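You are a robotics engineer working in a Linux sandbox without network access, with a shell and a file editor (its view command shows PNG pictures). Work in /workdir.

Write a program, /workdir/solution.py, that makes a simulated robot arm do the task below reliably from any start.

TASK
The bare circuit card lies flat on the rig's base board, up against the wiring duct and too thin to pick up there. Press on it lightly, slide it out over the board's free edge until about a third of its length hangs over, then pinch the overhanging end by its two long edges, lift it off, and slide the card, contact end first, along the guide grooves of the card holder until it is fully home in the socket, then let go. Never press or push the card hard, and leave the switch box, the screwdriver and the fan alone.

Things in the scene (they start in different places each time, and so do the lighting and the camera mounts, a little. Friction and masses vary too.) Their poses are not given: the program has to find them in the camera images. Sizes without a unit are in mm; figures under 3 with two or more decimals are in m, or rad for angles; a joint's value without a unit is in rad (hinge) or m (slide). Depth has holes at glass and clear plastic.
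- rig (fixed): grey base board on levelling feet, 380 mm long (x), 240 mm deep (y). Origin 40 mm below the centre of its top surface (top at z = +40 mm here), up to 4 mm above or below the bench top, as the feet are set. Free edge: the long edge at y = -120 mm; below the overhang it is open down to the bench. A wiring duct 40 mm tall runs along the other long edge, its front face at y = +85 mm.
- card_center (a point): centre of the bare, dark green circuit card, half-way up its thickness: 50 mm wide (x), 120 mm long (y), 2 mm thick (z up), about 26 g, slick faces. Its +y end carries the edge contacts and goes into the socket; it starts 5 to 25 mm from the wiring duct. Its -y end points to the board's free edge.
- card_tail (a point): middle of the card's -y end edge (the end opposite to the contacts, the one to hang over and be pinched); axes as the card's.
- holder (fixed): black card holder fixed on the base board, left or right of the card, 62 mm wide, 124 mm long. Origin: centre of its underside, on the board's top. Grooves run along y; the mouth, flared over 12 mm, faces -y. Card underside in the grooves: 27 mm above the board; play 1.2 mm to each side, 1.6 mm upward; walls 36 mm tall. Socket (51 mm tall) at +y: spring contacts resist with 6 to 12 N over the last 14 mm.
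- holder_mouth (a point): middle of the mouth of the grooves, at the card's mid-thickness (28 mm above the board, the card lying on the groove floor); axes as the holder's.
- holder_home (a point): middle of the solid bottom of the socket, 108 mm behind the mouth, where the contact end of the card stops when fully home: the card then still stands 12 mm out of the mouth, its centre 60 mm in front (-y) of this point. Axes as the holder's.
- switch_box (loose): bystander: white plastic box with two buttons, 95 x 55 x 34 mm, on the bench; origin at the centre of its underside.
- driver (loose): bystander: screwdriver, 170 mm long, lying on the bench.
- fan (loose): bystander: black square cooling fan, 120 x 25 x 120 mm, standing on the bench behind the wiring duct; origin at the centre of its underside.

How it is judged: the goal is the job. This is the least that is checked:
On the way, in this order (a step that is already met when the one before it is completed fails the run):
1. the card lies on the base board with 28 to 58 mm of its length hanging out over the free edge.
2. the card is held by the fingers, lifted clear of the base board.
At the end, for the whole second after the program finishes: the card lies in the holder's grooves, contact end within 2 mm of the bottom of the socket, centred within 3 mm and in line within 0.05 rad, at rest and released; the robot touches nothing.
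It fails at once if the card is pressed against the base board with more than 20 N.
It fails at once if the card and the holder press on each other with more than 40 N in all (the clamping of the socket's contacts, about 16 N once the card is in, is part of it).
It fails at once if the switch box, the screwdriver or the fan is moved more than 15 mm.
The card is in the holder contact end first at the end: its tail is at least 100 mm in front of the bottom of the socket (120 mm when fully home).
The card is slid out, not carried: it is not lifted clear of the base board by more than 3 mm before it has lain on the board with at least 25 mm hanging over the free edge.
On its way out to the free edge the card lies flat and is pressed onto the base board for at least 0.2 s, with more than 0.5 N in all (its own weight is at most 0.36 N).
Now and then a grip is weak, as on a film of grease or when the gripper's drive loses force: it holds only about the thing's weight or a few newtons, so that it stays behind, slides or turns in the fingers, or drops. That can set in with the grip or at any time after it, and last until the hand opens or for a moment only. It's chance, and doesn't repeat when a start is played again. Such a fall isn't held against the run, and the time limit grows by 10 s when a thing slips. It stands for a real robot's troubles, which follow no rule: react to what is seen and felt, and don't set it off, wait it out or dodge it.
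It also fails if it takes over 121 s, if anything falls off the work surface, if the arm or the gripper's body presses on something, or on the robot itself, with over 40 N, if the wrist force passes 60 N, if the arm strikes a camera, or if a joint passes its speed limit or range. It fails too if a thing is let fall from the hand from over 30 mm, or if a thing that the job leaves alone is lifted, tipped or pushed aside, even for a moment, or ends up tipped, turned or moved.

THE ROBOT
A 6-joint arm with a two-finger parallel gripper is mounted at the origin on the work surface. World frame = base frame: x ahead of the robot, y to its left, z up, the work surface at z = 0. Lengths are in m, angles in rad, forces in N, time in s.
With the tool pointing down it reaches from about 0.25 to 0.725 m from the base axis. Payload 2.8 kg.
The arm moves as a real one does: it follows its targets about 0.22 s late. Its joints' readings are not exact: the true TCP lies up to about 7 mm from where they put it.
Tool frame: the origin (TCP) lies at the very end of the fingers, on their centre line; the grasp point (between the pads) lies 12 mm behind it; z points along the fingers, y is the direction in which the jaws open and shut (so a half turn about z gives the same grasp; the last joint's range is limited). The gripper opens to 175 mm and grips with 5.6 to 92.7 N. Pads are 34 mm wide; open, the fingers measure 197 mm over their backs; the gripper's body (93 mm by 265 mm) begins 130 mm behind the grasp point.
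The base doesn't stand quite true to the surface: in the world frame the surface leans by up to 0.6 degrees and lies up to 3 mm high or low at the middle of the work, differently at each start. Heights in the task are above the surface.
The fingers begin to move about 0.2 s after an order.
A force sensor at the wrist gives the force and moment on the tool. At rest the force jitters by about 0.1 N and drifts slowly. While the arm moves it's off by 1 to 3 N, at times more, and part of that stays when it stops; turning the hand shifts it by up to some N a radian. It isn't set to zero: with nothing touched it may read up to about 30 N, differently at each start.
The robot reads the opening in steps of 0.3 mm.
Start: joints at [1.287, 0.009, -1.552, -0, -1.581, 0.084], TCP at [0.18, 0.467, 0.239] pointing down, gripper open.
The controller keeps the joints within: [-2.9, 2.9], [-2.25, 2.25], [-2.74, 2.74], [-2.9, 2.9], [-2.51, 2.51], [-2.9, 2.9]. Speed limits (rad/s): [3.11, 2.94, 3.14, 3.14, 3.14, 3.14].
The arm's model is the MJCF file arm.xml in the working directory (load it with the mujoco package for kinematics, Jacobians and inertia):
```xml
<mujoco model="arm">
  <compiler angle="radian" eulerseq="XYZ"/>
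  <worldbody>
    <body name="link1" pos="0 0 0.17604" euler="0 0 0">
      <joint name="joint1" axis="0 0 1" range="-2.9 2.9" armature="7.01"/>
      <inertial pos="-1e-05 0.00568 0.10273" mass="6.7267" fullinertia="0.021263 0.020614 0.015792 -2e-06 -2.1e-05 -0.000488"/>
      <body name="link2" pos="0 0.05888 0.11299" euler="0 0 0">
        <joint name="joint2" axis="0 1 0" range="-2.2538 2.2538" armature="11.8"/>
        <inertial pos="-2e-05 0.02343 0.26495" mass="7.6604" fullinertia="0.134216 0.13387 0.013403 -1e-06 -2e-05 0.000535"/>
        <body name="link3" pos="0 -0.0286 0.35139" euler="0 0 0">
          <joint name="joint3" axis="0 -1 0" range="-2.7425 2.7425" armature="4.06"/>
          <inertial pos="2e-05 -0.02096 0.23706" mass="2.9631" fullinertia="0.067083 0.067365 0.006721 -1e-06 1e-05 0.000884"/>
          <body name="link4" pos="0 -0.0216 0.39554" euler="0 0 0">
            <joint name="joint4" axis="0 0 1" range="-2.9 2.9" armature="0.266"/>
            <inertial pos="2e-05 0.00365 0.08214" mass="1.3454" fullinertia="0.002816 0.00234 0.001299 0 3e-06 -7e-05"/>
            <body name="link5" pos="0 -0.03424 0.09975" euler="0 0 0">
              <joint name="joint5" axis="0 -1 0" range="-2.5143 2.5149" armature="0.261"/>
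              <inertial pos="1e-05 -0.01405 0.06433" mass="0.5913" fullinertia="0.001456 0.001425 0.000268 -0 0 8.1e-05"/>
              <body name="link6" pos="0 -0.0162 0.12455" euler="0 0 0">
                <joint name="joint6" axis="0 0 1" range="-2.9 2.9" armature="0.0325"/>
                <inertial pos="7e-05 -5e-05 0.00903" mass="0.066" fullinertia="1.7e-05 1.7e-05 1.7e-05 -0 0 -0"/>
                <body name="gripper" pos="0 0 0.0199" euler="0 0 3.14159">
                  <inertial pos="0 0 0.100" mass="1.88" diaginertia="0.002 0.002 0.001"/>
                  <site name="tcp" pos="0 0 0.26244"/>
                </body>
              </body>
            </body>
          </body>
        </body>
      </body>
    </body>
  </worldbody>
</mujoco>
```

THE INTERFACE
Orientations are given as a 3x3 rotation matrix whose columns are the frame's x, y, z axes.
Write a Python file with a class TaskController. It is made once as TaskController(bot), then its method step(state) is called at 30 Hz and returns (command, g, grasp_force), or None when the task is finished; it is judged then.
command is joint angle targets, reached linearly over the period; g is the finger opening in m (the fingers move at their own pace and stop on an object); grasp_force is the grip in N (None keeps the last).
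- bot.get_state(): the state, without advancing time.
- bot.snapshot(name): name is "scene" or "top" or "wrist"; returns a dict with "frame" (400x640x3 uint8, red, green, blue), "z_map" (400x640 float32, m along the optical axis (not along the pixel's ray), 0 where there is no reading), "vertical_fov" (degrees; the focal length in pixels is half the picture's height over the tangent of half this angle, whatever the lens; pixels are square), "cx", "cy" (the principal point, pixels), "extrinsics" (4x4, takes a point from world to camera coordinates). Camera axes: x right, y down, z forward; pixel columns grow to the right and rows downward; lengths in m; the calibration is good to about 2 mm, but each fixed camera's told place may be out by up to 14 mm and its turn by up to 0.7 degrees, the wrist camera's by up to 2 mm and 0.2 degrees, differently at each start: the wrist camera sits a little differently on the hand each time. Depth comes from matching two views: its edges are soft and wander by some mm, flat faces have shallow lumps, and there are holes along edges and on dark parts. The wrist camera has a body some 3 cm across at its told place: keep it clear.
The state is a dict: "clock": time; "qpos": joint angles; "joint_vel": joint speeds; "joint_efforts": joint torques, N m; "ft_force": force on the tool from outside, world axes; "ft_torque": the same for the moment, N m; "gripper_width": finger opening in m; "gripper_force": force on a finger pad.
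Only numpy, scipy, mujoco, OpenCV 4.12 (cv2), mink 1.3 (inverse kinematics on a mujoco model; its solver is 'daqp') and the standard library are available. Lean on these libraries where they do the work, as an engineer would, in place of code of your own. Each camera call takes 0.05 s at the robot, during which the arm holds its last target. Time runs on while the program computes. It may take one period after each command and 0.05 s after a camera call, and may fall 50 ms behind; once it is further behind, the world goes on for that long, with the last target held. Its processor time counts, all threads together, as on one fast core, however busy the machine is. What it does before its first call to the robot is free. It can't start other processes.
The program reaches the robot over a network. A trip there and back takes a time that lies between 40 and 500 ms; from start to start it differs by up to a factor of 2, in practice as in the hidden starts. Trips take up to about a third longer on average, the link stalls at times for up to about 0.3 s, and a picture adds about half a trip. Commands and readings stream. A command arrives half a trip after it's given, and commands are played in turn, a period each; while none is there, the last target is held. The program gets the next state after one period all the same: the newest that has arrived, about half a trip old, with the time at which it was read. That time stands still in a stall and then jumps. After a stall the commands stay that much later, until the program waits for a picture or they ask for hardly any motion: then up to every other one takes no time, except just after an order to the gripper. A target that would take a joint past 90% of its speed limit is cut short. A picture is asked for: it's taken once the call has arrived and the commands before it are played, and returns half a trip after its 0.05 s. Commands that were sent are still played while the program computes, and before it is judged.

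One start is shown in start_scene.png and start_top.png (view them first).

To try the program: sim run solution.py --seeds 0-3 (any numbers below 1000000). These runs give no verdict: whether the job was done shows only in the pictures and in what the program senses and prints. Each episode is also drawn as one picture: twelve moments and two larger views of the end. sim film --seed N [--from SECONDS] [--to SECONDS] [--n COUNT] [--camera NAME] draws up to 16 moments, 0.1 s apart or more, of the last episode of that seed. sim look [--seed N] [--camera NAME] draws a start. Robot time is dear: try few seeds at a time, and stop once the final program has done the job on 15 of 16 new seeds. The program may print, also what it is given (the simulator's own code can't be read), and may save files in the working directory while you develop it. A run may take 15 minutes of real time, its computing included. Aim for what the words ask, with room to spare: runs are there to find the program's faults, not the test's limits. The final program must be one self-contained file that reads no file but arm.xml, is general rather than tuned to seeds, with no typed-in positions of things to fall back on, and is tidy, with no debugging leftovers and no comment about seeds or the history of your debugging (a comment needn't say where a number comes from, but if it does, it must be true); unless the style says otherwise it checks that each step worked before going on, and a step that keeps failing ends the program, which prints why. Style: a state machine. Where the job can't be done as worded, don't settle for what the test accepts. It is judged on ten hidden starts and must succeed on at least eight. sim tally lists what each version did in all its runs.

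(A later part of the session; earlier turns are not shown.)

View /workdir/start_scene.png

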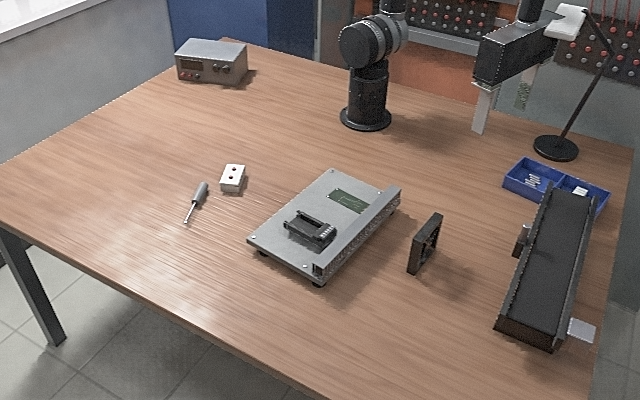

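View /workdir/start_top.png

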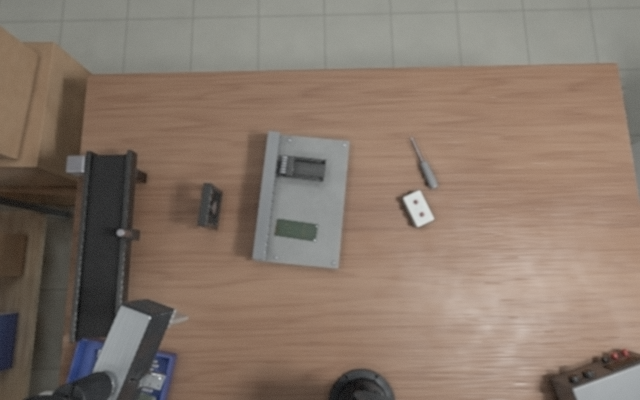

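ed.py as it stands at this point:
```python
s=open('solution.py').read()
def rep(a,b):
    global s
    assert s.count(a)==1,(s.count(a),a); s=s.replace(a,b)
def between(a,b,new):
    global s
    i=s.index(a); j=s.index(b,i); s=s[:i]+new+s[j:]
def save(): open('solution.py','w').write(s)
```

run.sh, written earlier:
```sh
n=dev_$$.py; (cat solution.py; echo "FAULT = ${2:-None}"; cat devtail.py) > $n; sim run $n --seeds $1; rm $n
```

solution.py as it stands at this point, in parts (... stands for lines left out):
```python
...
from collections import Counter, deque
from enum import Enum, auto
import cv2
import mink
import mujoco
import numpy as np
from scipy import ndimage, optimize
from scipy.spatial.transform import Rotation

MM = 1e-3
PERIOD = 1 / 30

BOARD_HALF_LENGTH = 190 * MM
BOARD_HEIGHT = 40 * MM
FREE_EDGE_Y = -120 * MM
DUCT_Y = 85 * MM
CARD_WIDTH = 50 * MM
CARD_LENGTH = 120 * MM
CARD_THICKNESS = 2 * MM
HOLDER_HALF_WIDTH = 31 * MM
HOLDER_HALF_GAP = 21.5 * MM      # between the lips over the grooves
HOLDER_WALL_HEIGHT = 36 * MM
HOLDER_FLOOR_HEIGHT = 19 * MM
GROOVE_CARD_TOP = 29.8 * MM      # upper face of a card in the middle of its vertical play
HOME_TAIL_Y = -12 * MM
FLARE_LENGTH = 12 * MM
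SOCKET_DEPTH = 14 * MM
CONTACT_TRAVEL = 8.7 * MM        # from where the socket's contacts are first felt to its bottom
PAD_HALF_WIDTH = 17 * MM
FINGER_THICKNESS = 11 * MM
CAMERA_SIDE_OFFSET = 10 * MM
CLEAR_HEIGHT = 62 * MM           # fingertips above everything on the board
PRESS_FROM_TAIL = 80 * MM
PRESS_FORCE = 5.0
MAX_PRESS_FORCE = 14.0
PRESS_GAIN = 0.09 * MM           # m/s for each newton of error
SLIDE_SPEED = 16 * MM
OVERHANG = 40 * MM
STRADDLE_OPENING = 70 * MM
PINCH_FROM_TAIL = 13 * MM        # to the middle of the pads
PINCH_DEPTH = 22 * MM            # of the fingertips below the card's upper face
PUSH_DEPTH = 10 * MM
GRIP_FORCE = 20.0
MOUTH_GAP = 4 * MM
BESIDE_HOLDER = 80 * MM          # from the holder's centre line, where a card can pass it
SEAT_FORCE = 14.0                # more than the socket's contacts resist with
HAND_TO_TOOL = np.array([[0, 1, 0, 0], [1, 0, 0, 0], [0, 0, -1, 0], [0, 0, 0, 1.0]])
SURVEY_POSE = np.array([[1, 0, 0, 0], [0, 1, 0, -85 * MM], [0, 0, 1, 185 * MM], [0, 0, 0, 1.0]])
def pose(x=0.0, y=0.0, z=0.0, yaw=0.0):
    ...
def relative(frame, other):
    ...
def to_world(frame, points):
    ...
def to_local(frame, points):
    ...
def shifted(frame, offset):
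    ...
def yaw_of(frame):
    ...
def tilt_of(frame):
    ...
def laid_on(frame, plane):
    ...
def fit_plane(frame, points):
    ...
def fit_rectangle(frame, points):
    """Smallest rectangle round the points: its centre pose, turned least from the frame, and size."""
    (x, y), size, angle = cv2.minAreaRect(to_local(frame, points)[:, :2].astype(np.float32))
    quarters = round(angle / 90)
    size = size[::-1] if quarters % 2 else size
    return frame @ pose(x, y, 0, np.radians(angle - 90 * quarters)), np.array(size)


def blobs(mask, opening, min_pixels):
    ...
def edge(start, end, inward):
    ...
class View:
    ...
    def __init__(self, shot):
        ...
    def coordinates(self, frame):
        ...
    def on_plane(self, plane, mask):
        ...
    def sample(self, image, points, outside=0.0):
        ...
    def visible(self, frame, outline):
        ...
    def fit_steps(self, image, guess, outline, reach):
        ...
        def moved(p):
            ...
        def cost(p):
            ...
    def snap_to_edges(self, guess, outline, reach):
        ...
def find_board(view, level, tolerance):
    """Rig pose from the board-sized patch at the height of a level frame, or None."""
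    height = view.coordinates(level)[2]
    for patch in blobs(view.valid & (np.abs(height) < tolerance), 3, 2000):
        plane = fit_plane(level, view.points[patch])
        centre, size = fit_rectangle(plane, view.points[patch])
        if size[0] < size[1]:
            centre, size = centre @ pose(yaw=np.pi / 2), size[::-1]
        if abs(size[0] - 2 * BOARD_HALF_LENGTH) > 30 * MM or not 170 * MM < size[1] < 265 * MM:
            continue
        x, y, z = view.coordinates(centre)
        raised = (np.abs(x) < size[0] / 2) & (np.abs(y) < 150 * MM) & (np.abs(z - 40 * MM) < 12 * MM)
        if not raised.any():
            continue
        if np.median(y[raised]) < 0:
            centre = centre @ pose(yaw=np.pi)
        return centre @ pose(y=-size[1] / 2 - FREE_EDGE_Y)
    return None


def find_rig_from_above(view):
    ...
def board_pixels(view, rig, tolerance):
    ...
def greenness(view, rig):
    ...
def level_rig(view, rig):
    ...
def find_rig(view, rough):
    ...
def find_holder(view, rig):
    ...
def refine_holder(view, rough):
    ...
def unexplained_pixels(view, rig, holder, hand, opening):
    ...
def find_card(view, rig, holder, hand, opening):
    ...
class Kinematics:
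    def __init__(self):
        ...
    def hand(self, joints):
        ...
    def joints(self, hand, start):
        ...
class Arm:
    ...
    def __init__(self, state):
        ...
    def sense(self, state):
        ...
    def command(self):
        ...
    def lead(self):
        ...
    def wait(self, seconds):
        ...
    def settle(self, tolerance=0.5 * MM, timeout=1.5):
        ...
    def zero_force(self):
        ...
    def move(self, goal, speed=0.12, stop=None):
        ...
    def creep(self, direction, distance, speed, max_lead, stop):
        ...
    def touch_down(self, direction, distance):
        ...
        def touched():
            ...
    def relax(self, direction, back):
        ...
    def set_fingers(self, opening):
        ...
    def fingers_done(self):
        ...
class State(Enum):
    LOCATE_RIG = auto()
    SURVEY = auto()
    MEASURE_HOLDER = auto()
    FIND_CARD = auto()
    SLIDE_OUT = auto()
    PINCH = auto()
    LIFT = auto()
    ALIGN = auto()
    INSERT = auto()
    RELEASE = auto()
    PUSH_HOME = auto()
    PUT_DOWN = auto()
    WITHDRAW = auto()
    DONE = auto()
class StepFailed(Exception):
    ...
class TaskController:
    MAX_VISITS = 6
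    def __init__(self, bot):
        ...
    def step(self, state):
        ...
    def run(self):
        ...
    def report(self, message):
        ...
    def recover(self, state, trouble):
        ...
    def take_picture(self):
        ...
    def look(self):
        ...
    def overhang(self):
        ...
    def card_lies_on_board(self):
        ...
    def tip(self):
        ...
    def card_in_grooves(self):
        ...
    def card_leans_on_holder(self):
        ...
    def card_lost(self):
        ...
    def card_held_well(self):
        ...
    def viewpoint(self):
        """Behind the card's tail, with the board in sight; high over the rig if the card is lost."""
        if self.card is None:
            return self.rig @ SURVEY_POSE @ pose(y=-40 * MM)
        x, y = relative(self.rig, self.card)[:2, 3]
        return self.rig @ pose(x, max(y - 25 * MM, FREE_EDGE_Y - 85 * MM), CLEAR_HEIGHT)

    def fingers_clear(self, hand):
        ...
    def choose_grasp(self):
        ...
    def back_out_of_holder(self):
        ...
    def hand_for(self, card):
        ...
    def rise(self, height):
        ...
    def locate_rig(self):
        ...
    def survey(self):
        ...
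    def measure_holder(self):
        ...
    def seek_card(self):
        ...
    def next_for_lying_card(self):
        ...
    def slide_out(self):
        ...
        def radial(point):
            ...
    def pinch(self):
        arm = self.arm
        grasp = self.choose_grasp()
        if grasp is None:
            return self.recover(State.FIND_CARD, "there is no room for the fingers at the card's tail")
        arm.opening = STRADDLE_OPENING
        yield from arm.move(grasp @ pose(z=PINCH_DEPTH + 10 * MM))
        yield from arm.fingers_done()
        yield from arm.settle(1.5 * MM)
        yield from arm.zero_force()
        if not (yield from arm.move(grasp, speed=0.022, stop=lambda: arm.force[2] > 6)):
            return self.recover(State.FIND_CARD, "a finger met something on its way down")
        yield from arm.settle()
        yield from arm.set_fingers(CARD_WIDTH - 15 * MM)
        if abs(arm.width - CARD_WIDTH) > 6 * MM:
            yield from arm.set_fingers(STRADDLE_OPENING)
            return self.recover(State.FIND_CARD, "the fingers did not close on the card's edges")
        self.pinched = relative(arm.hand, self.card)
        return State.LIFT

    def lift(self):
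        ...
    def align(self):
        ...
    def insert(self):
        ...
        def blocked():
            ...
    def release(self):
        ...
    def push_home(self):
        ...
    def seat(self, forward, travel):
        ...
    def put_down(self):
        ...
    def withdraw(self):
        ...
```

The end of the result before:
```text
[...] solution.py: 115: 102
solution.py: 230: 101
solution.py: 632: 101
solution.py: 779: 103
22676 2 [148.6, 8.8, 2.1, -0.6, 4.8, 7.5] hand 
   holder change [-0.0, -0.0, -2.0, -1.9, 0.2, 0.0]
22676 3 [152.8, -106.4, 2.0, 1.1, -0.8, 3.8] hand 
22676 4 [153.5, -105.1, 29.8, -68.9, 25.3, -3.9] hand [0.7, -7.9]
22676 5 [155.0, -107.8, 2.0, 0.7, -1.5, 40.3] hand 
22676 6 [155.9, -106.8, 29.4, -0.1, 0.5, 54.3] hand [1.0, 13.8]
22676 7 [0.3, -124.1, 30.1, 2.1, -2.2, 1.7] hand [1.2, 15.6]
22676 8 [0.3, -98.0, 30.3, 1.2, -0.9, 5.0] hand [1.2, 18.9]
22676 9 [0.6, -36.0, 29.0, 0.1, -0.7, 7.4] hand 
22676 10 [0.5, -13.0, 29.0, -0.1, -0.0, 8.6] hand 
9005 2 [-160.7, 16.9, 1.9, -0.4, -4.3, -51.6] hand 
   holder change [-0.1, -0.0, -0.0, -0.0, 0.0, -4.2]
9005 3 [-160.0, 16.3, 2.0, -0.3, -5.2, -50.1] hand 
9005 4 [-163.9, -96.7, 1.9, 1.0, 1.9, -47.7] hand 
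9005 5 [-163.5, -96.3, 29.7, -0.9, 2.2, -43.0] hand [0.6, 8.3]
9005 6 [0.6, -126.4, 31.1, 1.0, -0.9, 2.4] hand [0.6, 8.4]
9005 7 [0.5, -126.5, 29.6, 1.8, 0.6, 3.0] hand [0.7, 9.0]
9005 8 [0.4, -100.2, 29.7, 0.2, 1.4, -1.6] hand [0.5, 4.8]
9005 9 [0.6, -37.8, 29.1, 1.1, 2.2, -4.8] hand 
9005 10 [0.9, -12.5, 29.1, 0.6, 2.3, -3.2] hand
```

```bash
cd /workdir; python - <<'E'
from ed import *
rep('"""Smallest rectangle round the points: its centre pose, turned least from the frame, and size."""','"""Centre pose, turned least from the frame, and size of the points\' bounding rectangle."""')
rep("raised = (np.abs(x) < size[0] / 2) & (np.abs(y) < 150 * MM) & (np.abs(z - 40 * MM) < 12 * MM)","duct = ((np.abs(x) < size[0] / 2) & (np.abs(y) < 150 * MM)\n                & (np.abs(z - DUCT_HEIGHT) < 12 * MM))")
rep("if not raised.any():","if not duct.any():"); rep("np.median(y[raised])","np.median(y[duct])")
rep("DUCT_Y = 85 * MM\n","DUCT_Y = 85 * MM\nDUCT_HEIGHT = 40 * MM\n")
rep('"""Behind the card\'s tail, with the board in sight; high over the rig if the card is lost."""','"""Behind the card\'s tail with the board in sight, or high over the rig if it is lost."""')
rep('"there is no room for the fingers at the card\'s tail"','"no room for the fingers at the card\'s tail"')
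save()
E
awk 'length>100{print FNR": "$0}' solution.py; md5sum solution.py; sim run solution.py --seeds 100-107 > f1.txt; grep -v "LOCATE\|SURVEY\|MEASURE\|printed\|WITHDRAW\|  [A-Z_]*$" f1.txt
```

```text
aad0c18713b8e7ea1b7163d7b4ce2a7b  solution.py
seed 100: ran (62.1 s, 1.15 s of it while the program computed)
  peaks (forces smoothed over 0.04 s; joint_speed as a share of its limit): {'wrist_N': 9.38, 'joint_speed': 0.33}
       6.8 s  the card's overhang is -72 mm
      24.2 s  the card's overhang is 41 mm
      59.3 s  the tail stands 12.0 mm out of the mouth
      60.5 s  done
seed 101: ran (63.89 s, 0.83 s of it while the program computed)
  peaks (forces smoothed over 0.04 s; joint_speed as a share of its limit): {'wrist_N': 11.61, 'joint_speed': 0.35}
       6.9 s  the card's overhang is -63 mm
      26.1 s  the card's overhang is 40 mm
      61.1 s  the tail stands 11.8 mm out of the mouth
      62.2 s  done
seed 102: ran (60.18 s, 1.15 s of it while the program computed)
  peaks (forces smoothed over 0.04 s; joint_speed as a share of its limit): {'wrist_N': 11.55, 'joint_speed': 0.35}
       6.6 s  the card's overhang is -64 mm
      24.6 s  the card's overhang is 40 mm
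      57.5 s  the tail stands 12.0 mm out of the mouth
      58.6 s  done
seed 103: ran (59.67 s, 1.05 s of it while the program computed)
  peaks (forces smoothed over 0.04 s; joint_speed as a share of its limit): {'wrist_N': 10.99, 'joint_speed': 0.38}
       6.6 s  the card's overhang is -61 mm
      24.8 s  the card's overhang is 39 mm
      57.1 s  the tail stands 11.2 mm out of the mouth
      58.2 s  done
seed 104: ran (60.43 s, 0.85 s of it while the program computed)
  peaks (forces smoothed over 0.04 s; joint_speed as a share of its limit): {'wrist_N': 9.35, 'joint_speed': 0.33}
       6.3 s  the card's overhang is -75 mm
      24.5 s  the card's overhang is 40 mm
      57.8 s  the tail stands 11.8 mm out of the mouth
      58.9 s  done
seed 105: ran (59.08 s, 0.81 s of it while the program computed)
  peaks (forces smoothed over 0.04 s; joint_speed as a share of its limit): {'wrist_N': 10.83, 'joint_speed': 0.35}
       6.0 s  the card's overhang is -65 mm
      24.9 s  the card's overhang is 40 mm
      56.5 s  the tail stands 11.1 mm out of the mouth
      57.5 s  done
seed 106: ran (62.36 s, 0.87 s of it while the program computed)
  peaks (forces smoothed over 0.04 s; joint_speed as a share of its limit): {'wrist_N': 10.25, 'joint_speed': 0.36}
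       7.1 s  the card's overhang is -66 mm
      24.6 s  the card's overhang is 41 mm
      59.6 s  the tail stands 11.0 mm out of the mouth
      60.8 s  done
seed 107: ran (62.99 s, 0.92 s of it while the program computed)
  peaks (forces smoothed over 0.04 s; joint_speed as a share of its limit): {'wrist_N': 9.75, 'joint_speed': 0.37}
       6.7 s  the card's overhang is -74 mm
      25.7 s  the card's overhang is 39 mm
      60.3 s  the tail stands 11.4 mm out of the mouth
      61.4 s  done
seed 100 drawn, picture: /workdir/pics/film_36_100.png
seed 101 drawn, picture: /workdir/pics/film_36_101.png
seed 102 drawn, picture: /workdir/pics/film_36_102.png
seed 103 drawn, picture: /workdir/pics/film_36_103.png
seed 104 drawn, picture: /workdir/pics/film_36_104.png
seed 105 drawn, picture: /workdir/pics/film_36_105.png
seed 106 drawn, picture: /workdir/pics/film_36_106.png
seed 107 drawn, picture: /workdir/pics/film_36_107.png
8 run
```

```bash
cd /workdir; sim run solution.py --seeds 108-115 > f2.txt; grep -v "LOCATE\|SURVEY\|MEASURE\|printed\|WITHDRAW\|  [A-Z_]*$\|drawn" f2.txt; python -c "
import cv2,glob,numpy as np
ims=[]
for s in range(100,116):
    im=cv2.imread(glob.glob(f'pics/film_*_{s}.png')[0]); a=cv2.resize(np.hstack([im[675:1000,170:430],im[750:1075,730:1130]]),(480,236),interpolation=cv2.INTER_AREA); cv2.putText(a,str(s),(4,20),0,.6,(0,255,255),2); ims.append(a)
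cv2.imwrite('m.png',np.vstack([np.hstack(ims[i:i+4]) for i in range(0,16,4)]))"; sim tally | tail -8
```

View /workdir/m.png

```text
seed 108: ran (58.18 s, 0.86 s of it while the program computed)
  peaks (forces smoothed over 0.04 s; joint_speed as a share of its limit): {'wrist_N': 10.67, 'joint_speed': 0.35}
       6.0 s  the card's overhang is -71 mm
      24.8 s  the card's overhang is 40 mm
      55.7 s  the tail stands 12.1 mm out of the mouth
      56.7 s  done
seed 109: ran (60.27 s, 0.91 s of it while the program computed)
  peaks (forces smoothed over 0.04 s; joint_speed as a share of its limit): {'wrist_N': 10.39, 'joint_speed': 0.35}
       6.5 s  the card's overhang is -66 mm
      24.3 s  the card's overhang is 42 mm
      57.4 s  the tail stands 12.0 mm out of the mouth
      58.7 s  done
seed 110: ran (63.51 s, 0.88 s of it while the program computed)
  peaks (forces smoothed over 0.04 s; joint_speed as a share of its limit): {'wrist_N': 10.5, 'joint_speed': 0.37}
       6.9 s  the card's overhang is -76 mm
      25.9 s  the card's overhang is 42 mm
      60.8 s  the tail stands 12.1 mm out of the mouth
      61.9 s  done
seed 111: ran (64.7 s, 0.88 s of it while the program computed)
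  peaks (forces smoothed over 0.04 s; joint_speed as a share of its limit): {'wrist_N': 9.62, 'joint_speed': 0.37}
       7.2 s  the card's overhang is -66 mm
      25.5 s  the card's overhang is 41 mm
      61.8 s  the tail stands 11.8 mm out of the mouth
      63.0 s  done
seed 112: ran (60.13 s, 0.84 s of it while the program computed)
  peaks (forces smoothed over 0.04 s; joint_speed as a share of its limit): {'wrist_N': 11.01, 'joint_speed': 0.34}
       6.3 s  the card's overhang is -71 mm
      24.4 s  the card's overhang is 41 mm
      57.5 s  the tail stands 12.1 mm out of the mouth
      58.6 s  done
seed 113: ran (58.72 s, 0.95 s of it while the program computed)
  peaks (forces smoothed over 0.04 s; joint_speed as a share of its limit): {'wrist_N': 11.02, 'joint_speed': 0.37}
       6.2 s  the card's overhang is -72 mm
      25.7 s  the card's overhang is 40 mm
      56.1 s  the tail stands 12.2 mm out of the mouth
      57.2 s  done
seed 114: ran (63.06 s, 0.93 s of it while the program computed)
  peaks (forces smoothed over 0.04 s; joint_speed as a share of its limit): {'wrist_N': 10.35, 'joint_speed': 0.38}
       7.0 s  the card's overhang is -72 mm
      25.0 s  the card's overhang is 41 mm
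      60.3 s  the tail stands 11.5 mm out of the mouth
      61.5 s  done
seed 115: ran (61.49 s, 0.85 s of it while the program computed)
  peaks (forces smoothed over 0.04 s; joint_speed as a share of its limit): {'wrist_N': 11.07, 'joint_speed': 0.38}
       6.6 s  the card's overhang is -67 mm
      26.2 s  the card's overhang is 40 mm
      58.7 s  the tail stands 11.4 mm out of the mouth
      59.9 s  done
8 run
version 6, dev_14699.py: 1 runs, on seeds 11; peak wrist force 9 N, highest fall 13 mm, largest shift of a thing to be left alone 0 mm
version 7, dev_15849.py: 1 runs, on seeds 12; peak wrist force 16 N, highest fall 10 mm, largest shift of a thing to be left alone 0 mm
version 8, dev_18525.py: 1 runs, on seeds 10; peak wrist force 34 N, highest fall 16 mm, largest shift of a thing to be left alone 0 mm
version 9, dev_19548.py: 1 runs, on seeds 11; peak wrist force 35 N, highest fall 12 mm, largest shift of a thing to be left alone 0 mm
version 10, dev_20616.py: 8 runs, on seeds 20-27; peak wrist force 11 N, highest fall 0 mm, largest shift of a thing to be left alone 0 mm
version 11, dev_28873.py: 1 runs, on seeds 30; peak wrist force 10 N, highest fall 4 mm, largest shift of a thing to be left alone 0 mm
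version 12, dev_28872.py: 1 runs, on seeds 31; peak wrist force 7 N, highest fall 4 mm, largest shift of a thing to be left alone 0 mm
version 13, solution.py as it stands: 16 runs, on seeds 100-115; peak wrist force 12 N, highest fall 0 mm, largest shift of a thing to be left alone 0 mm
```

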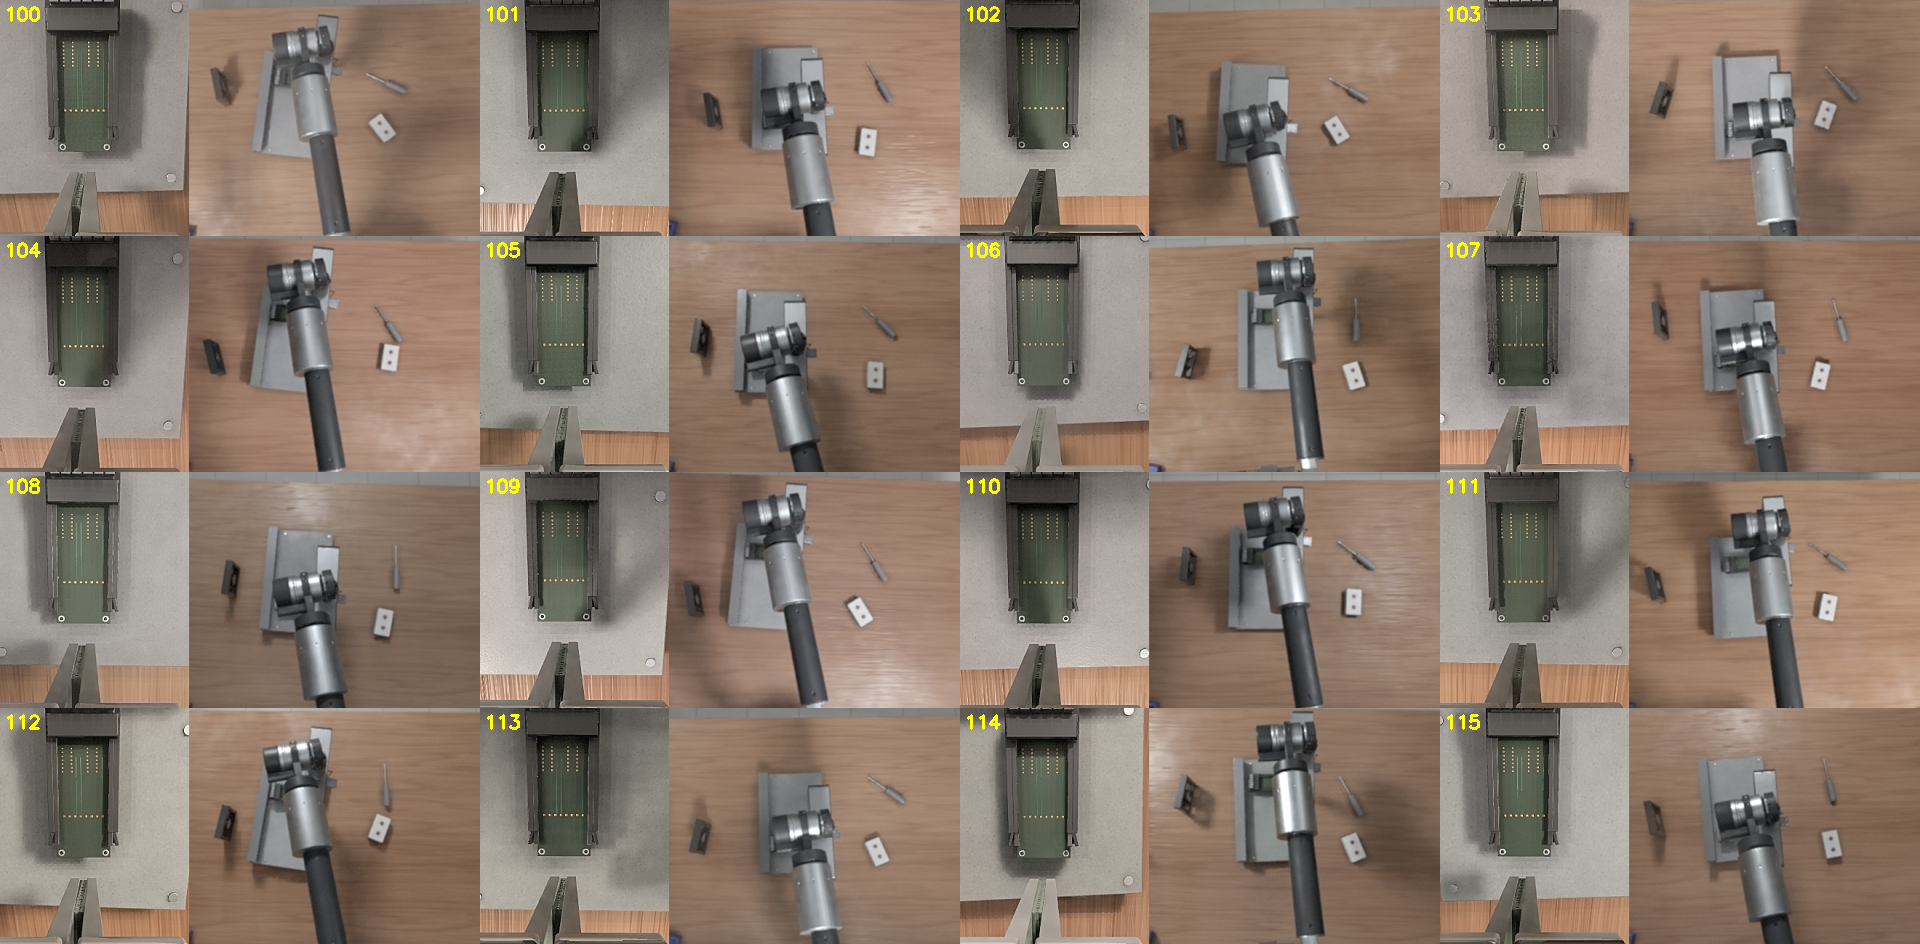

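```bash
cd /workdir; mkdir -p dev; mv base.py devtail.py dev.py ed.py ex*.py lib.py part?.py pl.py seat.py summ.py t?.py run.sh *.txt m*.png holder*.png d dev/ 2>/dev/null; rm -rf __pycache__; ls; md5sum solution.py
```

```text
arm.xml
dev
pics
solution.py
start_scene.png
start_top.png
aad0c18713b8e7ea1b7163d7b4ce2a7b  solution.py
```

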